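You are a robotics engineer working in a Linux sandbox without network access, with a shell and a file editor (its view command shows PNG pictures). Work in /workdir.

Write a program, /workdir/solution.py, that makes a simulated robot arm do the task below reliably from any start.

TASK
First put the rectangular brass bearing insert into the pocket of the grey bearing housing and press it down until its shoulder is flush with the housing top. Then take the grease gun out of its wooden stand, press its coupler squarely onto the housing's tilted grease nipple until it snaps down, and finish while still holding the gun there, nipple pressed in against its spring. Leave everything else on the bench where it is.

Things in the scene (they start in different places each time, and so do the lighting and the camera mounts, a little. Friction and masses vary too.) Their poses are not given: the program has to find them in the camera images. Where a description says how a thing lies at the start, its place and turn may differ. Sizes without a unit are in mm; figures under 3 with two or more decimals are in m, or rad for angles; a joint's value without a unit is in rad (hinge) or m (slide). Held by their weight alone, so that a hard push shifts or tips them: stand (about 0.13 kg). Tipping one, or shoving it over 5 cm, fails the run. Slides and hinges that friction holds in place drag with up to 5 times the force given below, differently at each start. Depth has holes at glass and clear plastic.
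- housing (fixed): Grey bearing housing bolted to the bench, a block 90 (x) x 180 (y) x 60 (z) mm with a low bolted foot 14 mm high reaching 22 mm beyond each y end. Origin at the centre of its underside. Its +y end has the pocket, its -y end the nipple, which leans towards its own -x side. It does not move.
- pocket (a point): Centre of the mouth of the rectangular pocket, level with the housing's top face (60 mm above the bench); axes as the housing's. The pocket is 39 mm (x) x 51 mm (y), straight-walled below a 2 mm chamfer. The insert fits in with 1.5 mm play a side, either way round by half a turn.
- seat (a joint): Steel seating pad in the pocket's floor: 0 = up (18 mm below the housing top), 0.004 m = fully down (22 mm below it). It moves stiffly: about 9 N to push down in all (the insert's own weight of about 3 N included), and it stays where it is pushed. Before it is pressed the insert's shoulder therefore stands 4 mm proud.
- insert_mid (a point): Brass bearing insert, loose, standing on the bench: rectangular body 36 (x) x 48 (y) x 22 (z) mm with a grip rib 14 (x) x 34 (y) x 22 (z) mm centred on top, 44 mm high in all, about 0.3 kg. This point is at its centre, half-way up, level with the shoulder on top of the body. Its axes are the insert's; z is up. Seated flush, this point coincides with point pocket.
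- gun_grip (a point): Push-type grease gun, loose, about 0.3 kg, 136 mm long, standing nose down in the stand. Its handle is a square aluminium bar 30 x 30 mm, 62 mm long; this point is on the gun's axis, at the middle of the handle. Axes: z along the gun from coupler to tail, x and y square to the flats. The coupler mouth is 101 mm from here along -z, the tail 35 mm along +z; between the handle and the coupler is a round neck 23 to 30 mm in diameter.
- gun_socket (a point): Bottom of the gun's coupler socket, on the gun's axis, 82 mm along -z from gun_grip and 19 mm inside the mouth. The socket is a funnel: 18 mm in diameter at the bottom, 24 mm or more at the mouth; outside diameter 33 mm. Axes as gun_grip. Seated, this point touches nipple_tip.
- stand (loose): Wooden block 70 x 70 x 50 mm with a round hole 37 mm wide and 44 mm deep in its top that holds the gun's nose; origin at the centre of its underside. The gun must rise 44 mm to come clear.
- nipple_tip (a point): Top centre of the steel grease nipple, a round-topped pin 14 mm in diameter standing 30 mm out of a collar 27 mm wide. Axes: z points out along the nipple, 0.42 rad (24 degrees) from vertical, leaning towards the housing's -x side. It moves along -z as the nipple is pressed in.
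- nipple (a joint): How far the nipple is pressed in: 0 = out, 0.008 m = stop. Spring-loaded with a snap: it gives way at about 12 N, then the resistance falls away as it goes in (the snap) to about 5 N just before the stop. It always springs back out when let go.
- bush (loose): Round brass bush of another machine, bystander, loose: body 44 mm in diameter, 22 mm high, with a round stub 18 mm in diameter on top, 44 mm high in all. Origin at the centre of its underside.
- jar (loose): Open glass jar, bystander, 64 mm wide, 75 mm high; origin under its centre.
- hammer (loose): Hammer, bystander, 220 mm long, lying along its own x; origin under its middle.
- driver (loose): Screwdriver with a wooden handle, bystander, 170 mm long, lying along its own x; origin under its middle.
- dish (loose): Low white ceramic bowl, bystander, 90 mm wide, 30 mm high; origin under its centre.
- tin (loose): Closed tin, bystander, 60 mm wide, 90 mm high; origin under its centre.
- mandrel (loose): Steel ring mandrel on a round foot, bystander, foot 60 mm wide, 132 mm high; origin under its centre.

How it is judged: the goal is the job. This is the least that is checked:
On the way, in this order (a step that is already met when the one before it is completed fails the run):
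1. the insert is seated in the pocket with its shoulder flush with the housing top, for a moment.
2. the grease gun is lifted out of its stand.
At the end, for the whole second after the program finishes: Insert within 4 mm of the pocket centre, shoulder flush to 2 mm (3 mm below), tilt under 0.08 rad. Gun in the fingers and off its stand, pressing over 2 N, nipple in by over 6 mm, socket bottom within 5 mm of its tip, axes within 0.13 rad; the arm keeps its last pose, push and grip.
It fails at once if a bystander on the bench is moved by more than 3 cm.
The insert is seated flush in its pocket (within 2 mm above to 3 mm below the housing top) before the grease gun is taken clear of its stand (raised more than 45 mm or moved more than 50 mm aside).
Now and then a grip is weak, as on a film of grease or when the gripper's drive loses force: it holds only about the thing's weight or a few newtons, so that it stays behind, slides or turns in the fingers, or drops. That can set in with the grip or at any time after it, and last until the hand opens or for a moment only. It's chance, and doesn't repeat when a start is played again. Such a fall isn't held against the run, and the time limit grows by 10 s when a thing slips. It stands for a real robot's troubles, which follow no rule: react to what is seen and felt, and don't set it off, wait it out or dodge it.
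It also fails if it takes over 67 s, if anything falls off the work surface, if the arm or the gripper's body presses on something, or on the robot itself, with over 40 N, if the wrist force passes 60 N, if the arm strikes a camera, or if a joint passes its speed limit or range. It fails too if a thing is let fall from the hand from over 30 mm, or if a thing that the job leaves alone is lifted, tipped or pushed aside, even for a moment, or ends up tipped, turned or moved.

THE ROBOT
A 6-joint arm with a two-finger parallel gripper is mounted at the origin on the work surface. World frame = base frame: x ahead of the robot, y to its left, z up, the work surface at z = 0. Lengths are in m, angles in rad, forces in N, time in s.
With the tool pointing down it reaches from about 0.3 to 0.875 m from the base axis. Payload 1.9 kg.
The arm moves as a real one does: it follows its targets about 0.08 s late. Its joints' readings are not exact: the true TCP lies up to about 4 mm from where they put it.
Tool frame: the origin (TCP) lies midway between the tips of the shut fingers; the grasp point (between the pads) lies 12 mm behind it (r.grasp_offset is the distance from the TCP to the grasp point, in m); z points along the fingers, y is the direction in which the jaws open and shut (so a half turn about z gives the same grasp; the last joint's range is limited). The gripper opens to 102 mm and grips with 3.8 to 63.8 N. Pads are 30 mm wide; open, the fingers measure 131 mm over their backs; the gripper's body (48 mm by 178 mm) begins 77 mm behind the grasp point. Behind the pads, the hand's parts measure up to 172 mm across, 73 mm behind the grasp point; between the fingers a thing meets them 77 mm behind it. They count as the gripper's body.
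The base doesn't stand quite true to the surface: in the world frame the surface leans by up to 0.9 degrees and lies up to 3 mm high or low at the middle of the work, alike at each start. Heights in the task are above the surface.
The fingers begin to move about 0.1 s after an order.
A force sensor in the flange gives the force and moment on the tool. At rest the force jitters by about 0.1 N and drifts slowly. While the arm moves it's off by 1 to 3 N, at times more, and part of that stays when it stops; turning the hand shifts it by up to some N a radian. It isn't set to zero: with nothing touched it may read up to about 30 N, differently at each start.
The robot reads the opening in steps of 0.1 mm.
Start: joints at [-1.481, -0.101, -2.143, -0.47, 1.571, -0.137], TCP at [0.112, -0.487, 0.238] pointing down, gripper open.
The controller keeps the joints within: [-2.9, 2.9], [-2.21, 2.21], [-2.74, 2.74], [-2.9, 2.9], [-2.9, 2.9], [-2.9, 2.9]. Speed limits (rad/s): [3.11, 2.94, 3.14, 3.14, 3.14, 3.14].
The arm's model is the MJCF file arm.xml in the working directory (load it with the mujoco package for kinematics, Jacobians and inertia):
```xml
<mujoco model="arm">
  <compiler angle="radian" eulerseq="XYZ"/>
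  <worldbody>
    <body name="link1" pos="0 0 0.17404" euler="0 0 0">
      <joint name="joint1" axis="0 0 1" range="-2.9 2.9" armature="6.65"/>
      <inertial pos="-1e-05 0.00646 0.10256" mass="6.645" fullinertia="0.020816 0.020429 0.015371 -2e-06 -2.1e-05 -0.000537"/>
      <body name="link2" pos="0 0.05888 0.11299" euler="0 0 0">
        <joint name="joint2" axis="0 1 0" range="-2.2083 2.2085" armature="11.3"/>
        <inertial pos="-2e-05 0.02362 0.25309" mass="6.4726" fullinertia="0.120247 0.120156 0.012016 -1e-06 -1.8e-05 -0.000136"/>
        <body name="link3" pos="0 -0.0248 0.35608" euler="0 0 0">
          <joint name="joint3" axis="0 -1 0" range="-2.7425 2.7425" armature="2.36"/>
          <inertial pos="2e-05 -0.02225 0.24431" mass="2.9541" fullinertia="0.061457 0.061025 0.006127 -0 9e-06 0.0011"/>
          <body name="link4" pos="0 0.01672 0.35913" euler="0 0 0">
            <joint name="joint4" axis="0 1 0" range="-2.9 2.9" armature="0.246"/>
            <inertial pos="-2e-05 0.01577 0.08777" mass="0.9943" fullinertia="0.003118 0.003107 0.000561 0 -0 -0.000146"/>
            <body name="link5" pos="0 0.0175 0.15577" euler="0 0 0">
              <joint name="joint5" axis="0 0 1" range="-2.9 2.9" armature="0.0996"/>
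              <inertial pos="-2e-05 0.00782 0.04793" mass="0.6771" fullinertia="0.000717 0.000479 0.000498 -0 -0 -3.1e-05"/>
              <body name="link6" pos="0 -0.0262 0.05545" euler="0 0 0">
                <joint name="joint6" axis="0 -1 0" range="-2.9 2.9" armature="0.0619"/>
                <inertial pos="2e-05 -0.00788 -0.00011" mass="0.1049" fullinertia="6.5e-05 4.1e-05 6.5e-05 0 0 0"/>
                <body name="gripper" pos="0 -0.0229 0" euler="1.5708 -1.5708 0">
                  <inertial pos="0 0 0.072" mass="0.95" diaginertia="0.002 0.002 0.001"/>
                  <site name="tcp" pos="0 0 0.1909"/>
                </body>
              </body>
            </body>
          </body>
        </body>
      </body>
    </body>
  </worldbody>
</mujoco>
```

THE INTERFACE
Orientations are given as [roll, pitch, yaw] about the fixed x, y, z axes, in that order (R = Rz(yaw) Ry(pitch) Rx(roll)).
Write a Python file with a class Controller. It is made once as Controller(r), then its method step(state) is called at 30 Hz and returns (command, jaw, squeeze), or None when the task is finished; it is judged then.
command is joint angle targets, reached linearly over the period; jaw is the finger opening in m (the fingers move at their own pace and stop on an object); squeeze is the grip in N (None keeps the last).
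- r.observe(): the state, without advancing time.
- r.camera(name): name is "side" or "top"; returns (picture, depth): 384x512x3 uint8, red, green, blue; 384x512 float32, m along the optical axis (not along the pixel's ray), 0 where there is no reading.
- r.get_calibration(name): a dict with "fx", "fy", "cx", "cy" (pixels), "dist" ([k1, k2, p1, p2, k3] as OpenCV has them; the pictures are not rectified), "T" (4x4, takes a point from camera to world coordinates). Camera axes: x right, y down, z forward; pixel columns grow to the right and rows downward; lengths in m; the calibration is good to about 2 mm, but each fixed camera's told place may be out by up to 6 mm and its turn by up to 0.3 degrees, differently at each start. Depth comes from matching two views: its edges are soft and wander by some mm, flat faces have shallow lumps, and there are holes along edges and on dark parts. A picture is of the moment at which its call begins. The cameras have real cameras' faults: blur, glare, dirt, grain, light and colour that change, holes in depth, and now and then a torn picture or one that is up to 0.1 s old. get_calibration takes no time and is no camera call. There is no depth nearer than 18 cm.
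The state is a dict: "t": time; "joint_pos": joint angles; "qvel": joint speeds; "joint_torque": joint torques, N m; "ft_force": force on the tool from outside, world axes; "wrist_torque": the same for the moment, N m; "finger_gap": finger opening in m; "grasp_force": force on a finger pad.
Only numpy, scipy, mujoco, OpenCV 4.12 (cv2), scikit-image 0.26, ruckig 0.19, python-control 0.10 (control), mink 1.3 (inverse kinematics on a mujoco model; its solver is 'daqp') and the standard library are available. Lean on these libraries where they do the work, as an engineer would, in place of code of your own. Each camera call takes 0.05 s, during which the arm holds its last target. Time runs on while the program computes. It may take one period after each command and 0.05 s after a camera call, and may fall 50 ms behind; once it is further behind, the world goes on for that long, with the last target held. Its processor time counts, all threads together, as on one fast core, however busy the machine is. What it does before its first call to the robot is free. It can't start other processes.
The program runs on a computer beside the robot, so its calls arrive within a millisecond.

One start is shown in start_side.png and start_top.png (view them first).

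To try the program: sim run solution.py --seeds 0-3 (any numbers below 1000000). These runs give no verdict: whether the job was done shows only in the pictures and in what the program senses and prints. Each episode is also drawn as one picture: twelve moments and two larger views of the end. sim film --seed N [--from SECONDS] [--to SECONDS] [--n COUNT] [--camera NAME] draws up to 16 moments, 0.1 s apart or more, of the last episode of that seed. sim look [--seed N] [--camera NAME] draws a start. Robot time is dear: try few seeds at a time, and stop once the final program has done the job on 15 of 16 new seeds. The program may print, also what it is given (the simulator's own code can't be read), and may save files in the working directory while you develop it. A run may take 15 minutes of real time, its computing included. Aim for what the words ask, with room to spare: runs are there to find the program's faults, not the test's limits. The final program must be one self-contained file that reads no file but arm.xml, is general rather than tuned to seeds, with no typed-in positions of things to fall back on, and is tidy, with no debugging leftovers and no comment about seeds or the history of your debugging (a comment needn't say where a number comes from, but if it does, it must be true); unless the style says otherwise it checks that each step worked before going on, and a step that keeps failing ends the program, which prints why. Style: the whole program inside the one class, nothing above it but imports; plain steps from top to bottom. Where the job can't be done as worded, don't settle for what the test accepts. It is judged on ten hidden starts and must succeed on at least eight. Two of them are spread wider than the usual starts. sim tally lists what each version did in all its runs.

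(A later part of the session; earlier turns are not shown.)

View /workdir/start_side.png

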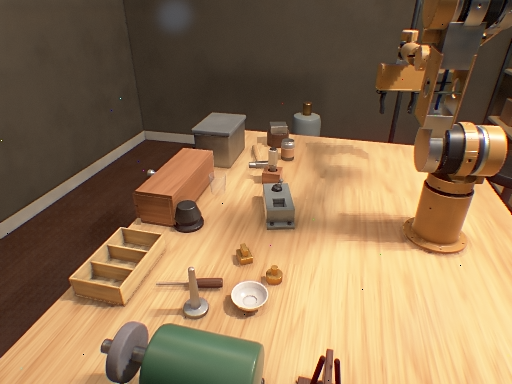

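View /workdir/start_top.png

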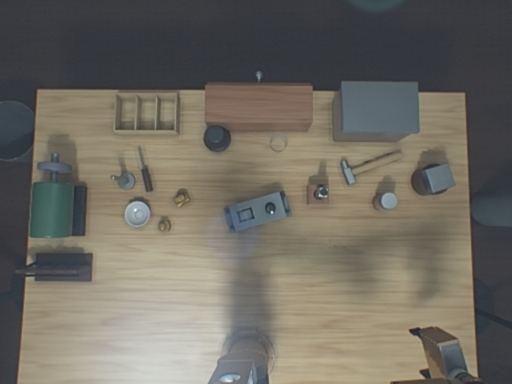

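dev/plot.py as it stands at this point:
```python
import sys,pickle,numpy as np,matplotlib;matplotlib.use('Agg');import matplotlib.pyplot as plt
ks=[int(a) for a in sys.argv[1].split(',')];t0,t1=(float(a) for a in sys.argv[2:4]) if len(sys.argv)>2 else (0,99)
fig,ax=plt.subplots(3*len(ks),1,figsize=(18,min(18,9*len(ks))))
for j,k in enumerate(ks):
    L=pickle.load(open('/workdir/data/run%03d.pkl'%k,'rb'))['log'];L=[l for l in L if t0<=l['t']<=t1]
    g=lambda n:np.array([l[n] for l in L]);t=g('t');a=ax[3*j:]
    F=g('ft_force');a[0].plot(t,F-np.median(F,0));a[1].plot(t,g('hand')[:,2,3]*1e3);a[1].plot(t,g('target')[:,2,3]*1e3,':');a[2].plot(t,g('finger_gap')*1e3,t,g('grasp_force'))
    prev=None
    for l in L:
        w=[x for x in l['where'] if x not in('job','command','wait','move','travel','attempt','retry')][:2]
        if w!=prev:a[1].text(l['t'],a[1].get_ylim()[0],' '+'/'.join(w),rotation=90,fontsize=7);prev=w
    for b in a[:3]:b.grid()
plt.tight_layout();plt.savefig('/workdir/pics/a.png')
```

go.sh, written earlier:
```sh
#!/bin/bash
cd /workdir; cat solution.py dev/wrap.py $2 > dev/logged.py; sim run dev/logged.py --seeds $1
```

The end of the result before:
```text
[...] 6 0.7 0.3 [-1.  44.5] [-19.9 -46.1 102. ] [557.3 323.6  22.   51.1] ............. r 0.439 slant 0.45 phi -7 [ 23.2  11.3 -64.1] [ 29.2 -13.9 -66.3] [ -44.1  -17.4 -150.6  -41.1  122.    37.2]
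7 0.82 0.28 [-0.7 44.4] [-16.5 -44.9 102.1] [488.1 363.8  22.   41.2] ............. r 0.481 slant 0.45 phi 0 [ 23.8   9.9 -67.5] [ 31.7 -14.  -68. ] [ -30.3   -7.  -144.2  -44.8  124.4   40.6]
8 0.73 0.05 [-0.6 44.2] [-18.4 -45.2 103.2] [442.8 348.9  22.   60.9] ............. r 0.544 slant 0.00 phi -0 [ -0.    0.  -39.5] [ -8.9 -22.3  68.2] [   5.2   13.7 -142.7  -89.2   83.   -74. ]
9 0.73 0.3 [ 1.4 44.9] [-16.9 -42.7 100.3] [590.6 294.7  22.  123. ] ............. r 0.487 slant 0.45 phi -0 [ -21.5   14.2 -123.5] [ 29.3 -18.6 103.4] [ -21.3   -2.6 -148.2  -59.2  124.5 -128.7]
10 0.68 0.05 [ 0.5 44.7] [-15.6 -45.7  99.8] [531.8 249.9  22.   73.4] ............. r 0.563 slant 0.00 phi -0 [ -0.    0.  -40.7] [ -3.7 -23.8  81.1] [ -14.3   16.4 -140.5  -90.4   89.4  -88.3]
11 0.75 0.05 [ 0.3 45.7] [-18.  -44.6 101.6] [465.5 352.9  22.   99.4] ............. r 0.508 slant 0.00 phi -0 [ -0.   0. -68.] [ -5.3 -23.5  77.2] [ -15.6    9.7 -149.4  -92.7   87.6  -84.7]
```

```bash
cd /workdir; cat >> dev/wrap.py <<'E'

_B2=Controller
class Controller(_B2):
    def press_gun(s):
        try: yield from super().press_gun()
        finally:
            g=s.hand()@s.hold
            print(' t %.1f socket'%s.state['t'],np.round(s.socket_from_tip()*1e3,1),'axis %.3f slant %.2f gap %.1f F %.1f'%(np.arccos(min(1,g[:3,2]@s.nipple[:3,2])),np.arccos(min(1,-s.hold[2,2])),s.state['finger_gap']*1e3,(s.forces[-1]-s.zero)@s.nipple[:3,2]))
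    def see_gun_in_hand(s):
        h=super().see_gun_in_hand();print(' nose seen-held',np.round(((h-s.hold)@(0,0,-.101,1))[:3]*1e3,1));return h
    def grip(s,*a,**k):
        g=yield from super().grip(*a,**k);print(' grip %.1f'%(g*1e3),end='');return g
    def find_dropped_gun(s):
        T=super().find_dropped_gun();print(' gun at',np.round(T[:3,3]*1e3),np.round(T[:3,2],2),np.round(T[2,:2],2));return T
    def find_dropped_insert(s):
        T=super().find_dropped_insert();print(' insert at',np.round(T[:3,3]*1e3),np.round(T[2,:3],2));return T
E
time dev/go.sh 6-6 ;  dev/go.sh 11-17
```

```text
seed 6: ran (44.31 s, 0.79 s of it while the program computed)
  peaks (forces smoothed over 0.04 s; joint_speed as a share of its limit): {'wrist_N': 27.04, 'joint_speed': 0.64}
  printed:
     grip 34.0 grip 13.7 grip 35.6 grip 33.1 grip 34.6 grip 31.4 nose seen-held [-2.  -0.   2.4]
     t 43.0 socket [ 0.3 -0.4 -7.4] axis 0.001 slant 0.45 gap 31.4 F 23.2
    Done: the insert is flush and the gun is holding the nipple in.
    log 11
seed 6 drawn, picture: /workdir/pics/film_25_6.png
1 run
seed 11: ran (40.11 s, 0.39 s of it while the program computed)
  peaks (forces smoothed over 0.04 s; joint_speed as a share of its limit): {'wrist_N': 19.87, 'joint_speed': 0.64}
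  printed:
     grip 33.9 grip 13.7 grip 29.8 nose seen-held [0.7 0.  6.3]
     t 38.8 socket [ 0.4  0.  -9. ] axis 0.003 slant 0.00 gap 29.8 F 18.6
    Done: the insert is flush and the gun is holding the nipple in.
    log 12
seed 12: ran (44.54 s, 0.82 s of it while the program computed)
  peaks (forces smoothed over 0.04 s; joint_speed as a share of its limit): {'wrist_N': 18.12, 'joint_speed': 0.64}
  printed:
     grip 34.3 grip 13.8 grip 29.8 nose seen-held [2.5 0.  3.7]
    The gun slides in the fingers; gripping it again.
     grip 29.8 t 43.2 socket [ 0.5  0.3 -8.2] axis 0.004 slant 0.00 gap 29.8 F 18.8
    Done: the insert is flush and the gun is holding the nipple in.
    log 15
seed 13: ran (44.2 s, 0.52 s of it while the program computed)
  peaks (forces smoothed over 0.04 s; joint_speed as a share of its limit): {'wrist_N': 21.75, 'joint_speed': 0.64}
  printed:
     grip 34.1 grip 13.7 grip 35.4 grip 34.0 grip 35.6 grip 31.9 grip 31.4 nose seen-held [-0.1  0.   1.9]
     t 42.9 socket [ 0.3  0.5 -9.6] axis 0.003 slant 0.00 gap 31.4 F 18.4
    Done: the insert is flush and the gun is holding the nipple in.
    log 14
seed 14: ran (42.63 s, 0.44 s of it while the program computed)
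  peaks (forces smoothed over 0.04 s; joint_speed as a share of its limit): {'wrist_N': 17.31, 'joint_speed': 0.66}
  printed:
     grip 34.0 grip 13.8 grip 38.1 grip 32.0 grip 30.8 nose seen-held [2.  0.  0.6]
     t 41.3 socket [  0.4  -1.  -10.6] axis 0.004 slant 0.00 gap 30.8 F 18.3
    Done: the insert is flush and the gun is holding the nipple in.
    log 13
seed 15: ran (43.53 s, 0.68 s of it while the program computed)
  peaks (forces smoothed over 0.04 s; joint_speed as a share of its limit): {'wrist_N': 26.66, 'joint_speed': 0.69}
  printed:
     grip 33.9 grip 13.7 grip 34.9 grip 37.9 grip 30.4 nose seen-held [-2.6  0.   5.4]
     t 42.2 socket [  1.2   2.1 -10.2] axis 0.002 slant 0.45 gap 30.5 F 20.5
    Done: the insert is flush and the gun is holding the nipple in.
    log 16
seed 16: ran (42.88 s, 0.49 s of it while the program computed)
  peaks (forces smoothed over 0.04 s; joint_speed as a share of its limit): {'wrist_N': 16.12, 'joint_speed': 0.65}
  printed:
     grip 34.1 grip 13.7 grip 33.2 grip 35.3 grip 30.7 nose seen-held [ 4.   0.  -0.7]
     t 41.6 socket [  0.7   0.3 -10.3] axis 0.004 slant 0.00 gap 30.7 F 17.8
    Done: the insert is flush and the gun is holding the nipple in.
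    log 17
seed 17: ran (43.01 s, 0.49 s of it while the program computed)
  peaks (forces smoothed over 0.04 s; joint_speed as a share of its limit): {'wrist_N': 22.73, 'joint_speed': 0.64}
  printed:
     grip 34.0 grip 13.8 grip 32.3 grip 33.7 grip 30.4 nose seen-held [ 7.8  0.  -0.9]
     t 41.7 socket [ 0.5  0.1 -8.9] axis 0.003 slant 0.00 gap 30.4 F 18.0
    Done: the insert is flush and the gun is holding the nipple in.
    log 18
seed 11 drawn, picture: /workdir/pics/film_32_11.png
seed 12 drawn, picture: /workdir/pics/film_32_12.png
seed 13 drawn, picture: /workdir/pics/film_32_13.png
seed 14 drawn, picture: /workdir/pics/film_32_14.png
seed 15 drawn, picture: /workdir/pics/film_32_15.png
seed 16 drawn, picture: /workdir/pics/film_32_16.png
seed 17 drawn, picture: /workdir/pics/film_32_17.png
7 run

real	1m22.503s
user	0m0.034s
sys	0m0.016s
```

```bash
cd /workdir; python dev/plot.py 15,14 25 45
```

View /workdir/pics/a.png

View /workdir/pics/film_25_6.png

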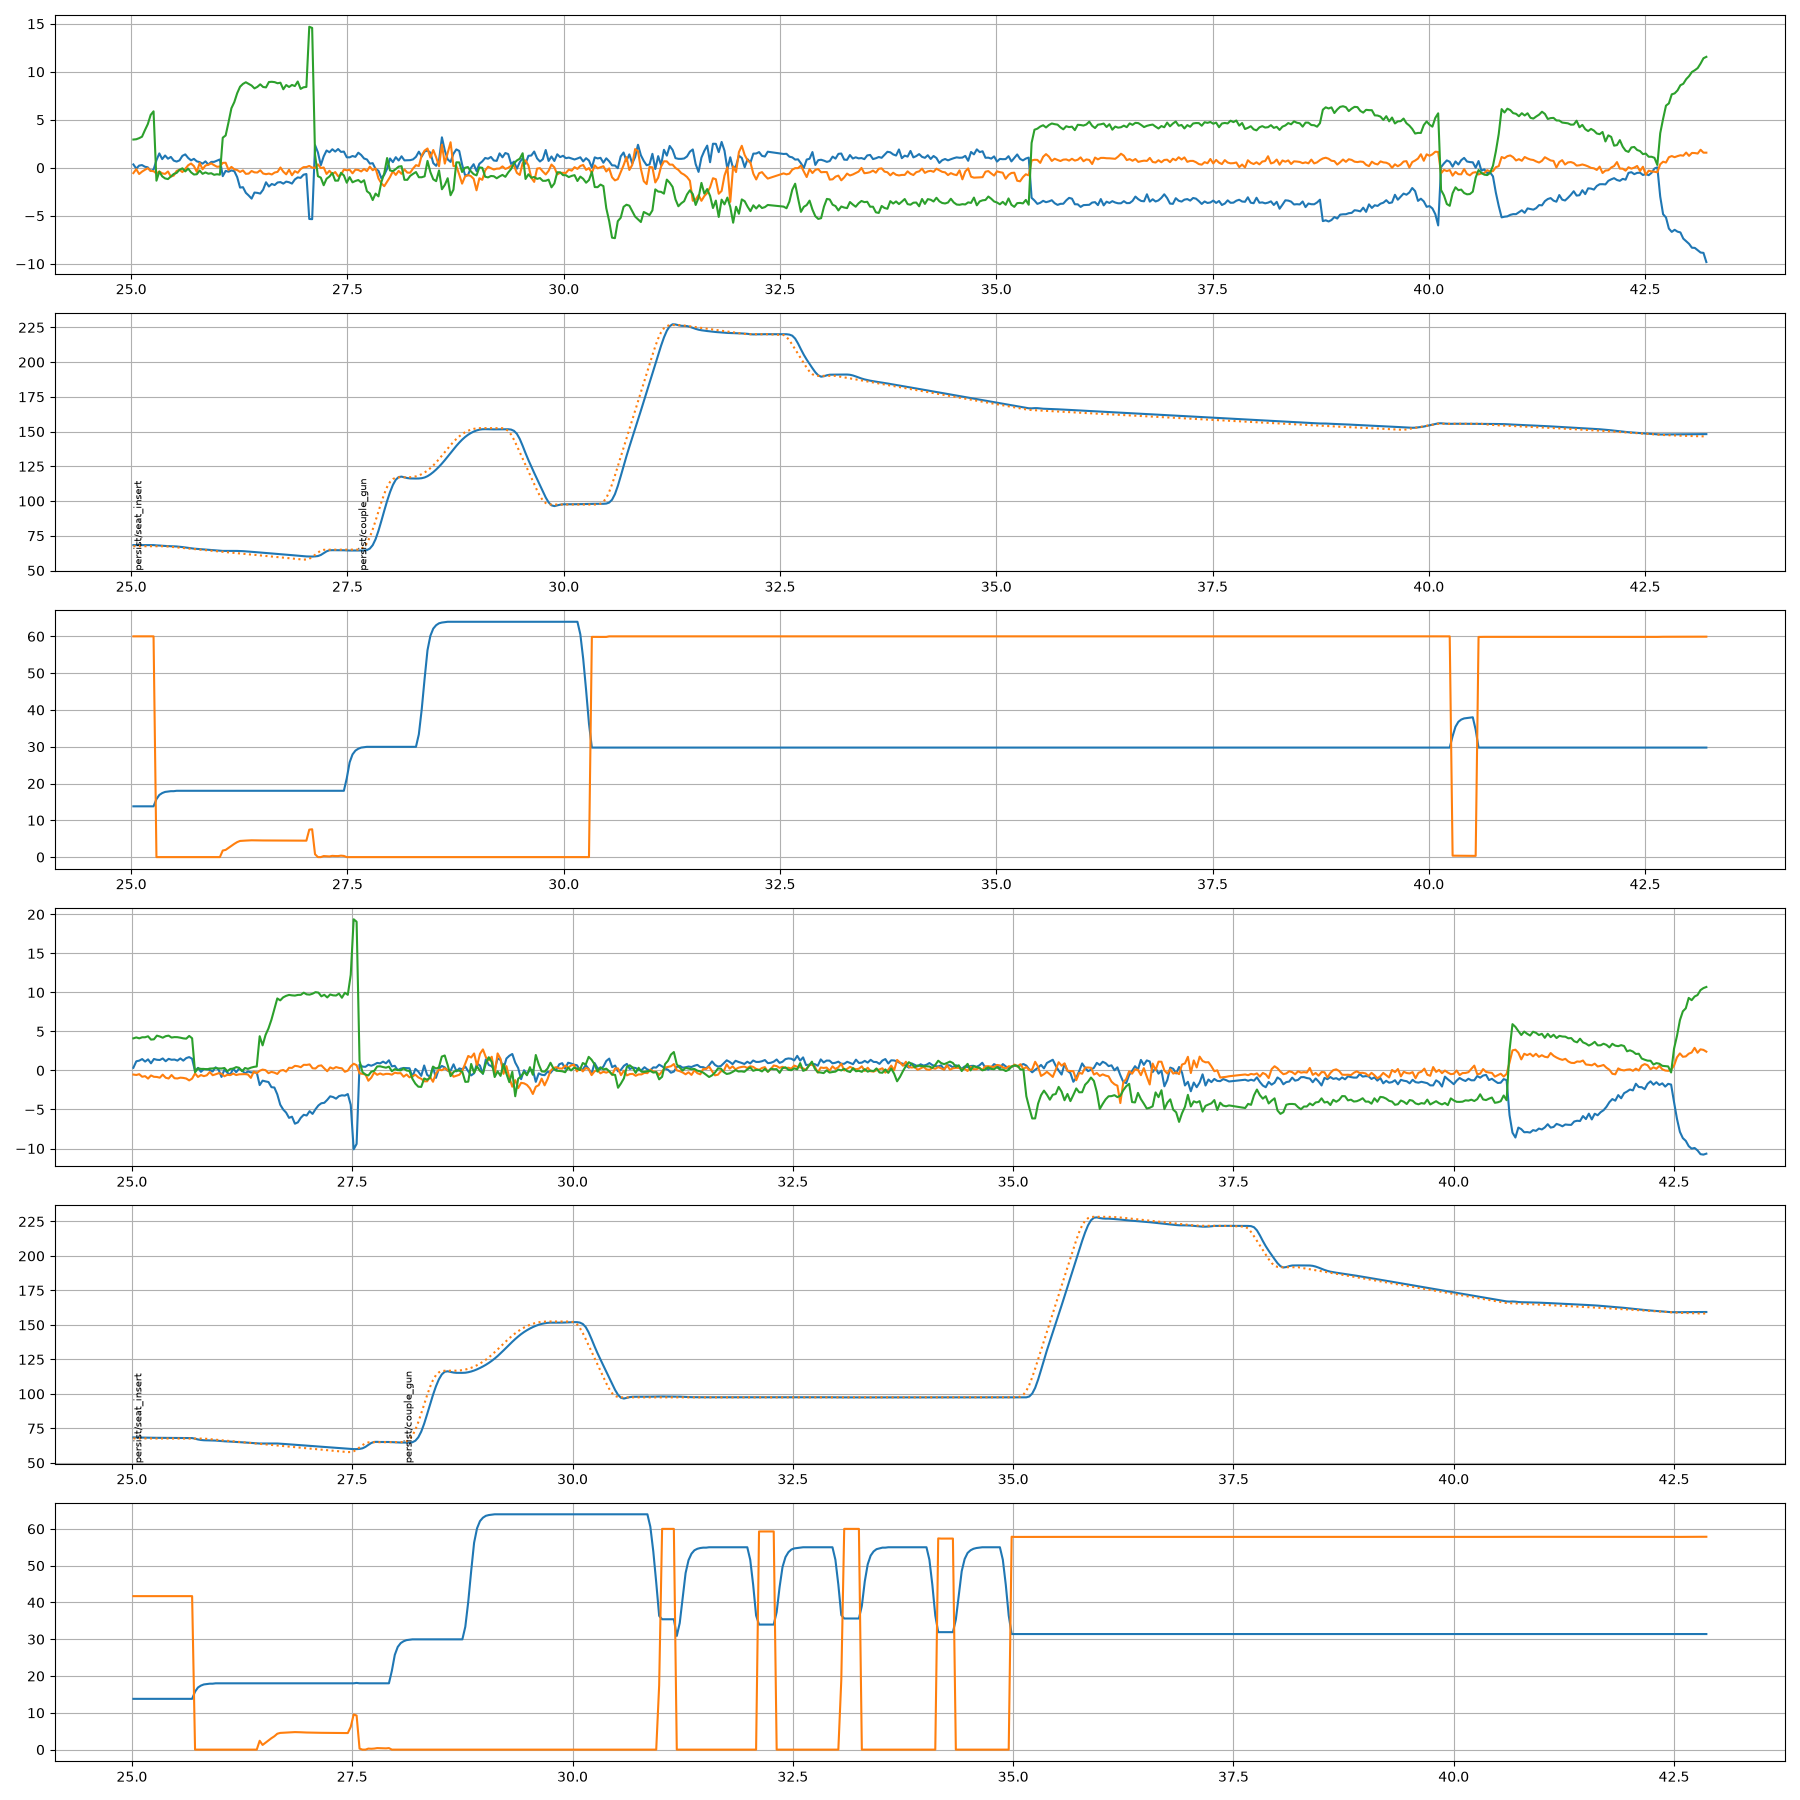

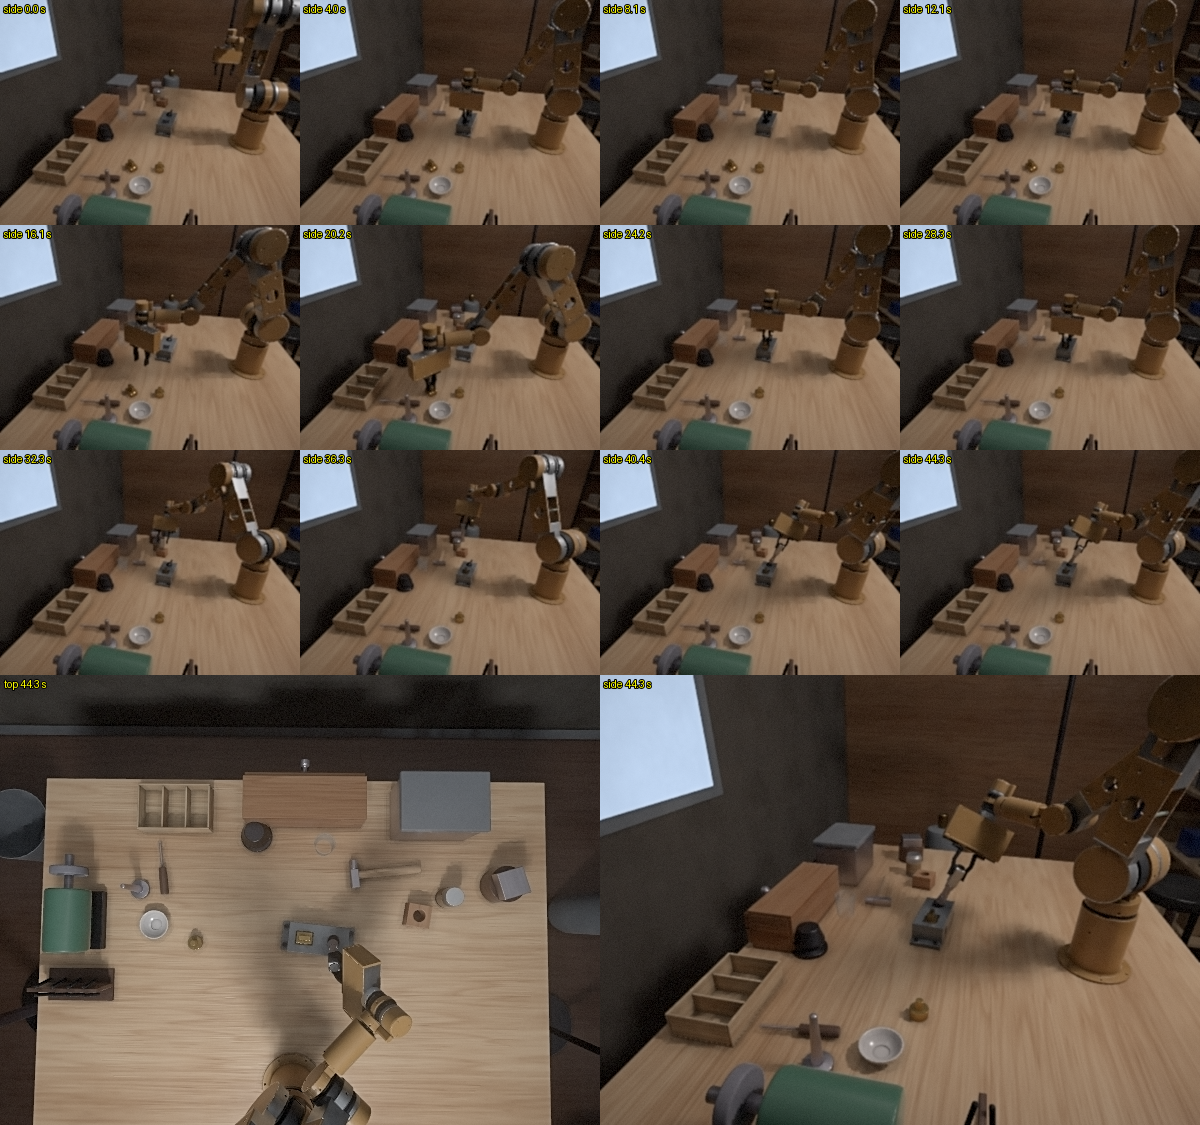

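```bash
cd /workdir; cat > dev/flats.py <<'E'
import pickle,numpy as np,sys
for k in range(int(sys.argv[1]),int(sys.argv[2])):
    D=pickle.load(open('data/run%03d.pkl'%k,'rb'));L=[l for l in D['log'] if 'grip_flats' in l['where']];out=[];y0=None
    for i,l in enumerate(L):
        if l['grasp_force']>30 and (i==len(L)-1 or L[i+1]['grasp_force']<=30):
            y=np.degrees(np.arctan2(l['hand'][1,1],l['hand'][0,1]));y0=y if y0 is None else y0
            g=l['finger_gap'];out.append('hand %5.1f gap %.1f off %4.1f (min %.1f)'%((y-y0+180)%360-180,g*1e3,np.degrees(np.arcsin(np.clip((g/.0298)**2-1,0,1))/2),min(x['finger_gap'] for x in L[i:i+3])*1e3))
    print(k,' | '.join(out))
E
python dev/flats.py 3 19
```

```text
3 hand   0.0 gap 29.9 off  0.1 (min 29.9)
4 hand   0.0 gap 36.2 off 14.1 (min 36.2) | hand  13.5 gap 31.0 off  2.4 (min 31.0)
5 hand   0.0 gap 30.4 off  1.1 (min 30.4)
6 hand   0.0 gap 34.6 off 10.2 (min 34.6) | hand   9.5 gap 37.2 off 16.9 (min 37.2) | hand  -8.5 gap 30.5 off  1.3 (min 30.5)
7 hand   0.0 gap 32.0 off  4.5 (min 32.0) | hand   4.0 gap 32.3 off  5.1 (min 32.3) | hand  -2.5 gap 29.8 off  0.0 (min 29.8)
8 hand   0.0 gap 36.5 off 14.9 (min 36.5) | hand  14.5 gap 39.4 off 24.4 (min 39.4) | hand -13.0 gap 30.8 off  2.0 (min 30.8)
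9 hand   0.0 gap 32.9 off  6.2 (min 32.9) | hand   6.0 gap 34.6 off 10.2 (min 34.6) | hand  -5.0 gap 30.5 off  1.3 (min 30.5)
10 hand   0.0 gap 29.8 off  0.0 (min 29.8) | hand   4.0 gap 30.4 off  1.1 (min 30.4)
11 hand   0.0 gap 35.6 off 12.7 (min 29.9) | hand -12.0 gap 33.1 off  6.7 (min 33.1) | hand -16.0 gap 34.6 off 10.2 (min 34.6) | hand  -8.0 gap 31.4 off  3.2 (min 31.4)
12 hand   0.0 gap 29.8 off  0.0 (min 29.8)
13 hand   0.0 gap 38.1 off 19.7 (min 38.1) | hand -19.0 gap 32.0 off  4.5 (min 32.0) | hand -22.0 gap 30.8 off  2.0 (min 30.8)
14 hand   0.0 gap 35.4 off 12.2 (min 30.9) | hand -11.5 gap 34.0 off  8.8 (min 34.0) | hand -16.5 gap 35.6 off 12.7 (min 35.6) | hand  -6.5 gap 31.9 off  4.3 (min 31.9) | hand  -5.5 gap 31.4 off  3.2 (min 31.4)
15 hand   0.0 gap 29.8 off  0.0 (min 29.8)
16 hand   0.0 gap 34.9 off 10.9 (min 34.9) | hand -10.5 gap 37.9 off 19.1 (min 37.9) | hand   9.5 gap 30.4 off  1.1 (min 30.4)
17 hand   0.0 gap 33.2 off  6.9 (min 33.2) | hand  -6.5 gap 35.3 off 12.0 (min 35.3) | hand   6.0 gap 30.7 off  1.7 (min 30.7)
18 hand   0.0 gap 32.3 off  5.1 (min 32.3) | hand  -4.5 gap 33.7 off  8.1 (min 33.7) | hand   4.0 gap 30.4 off  1.1 (min 30.4)
```

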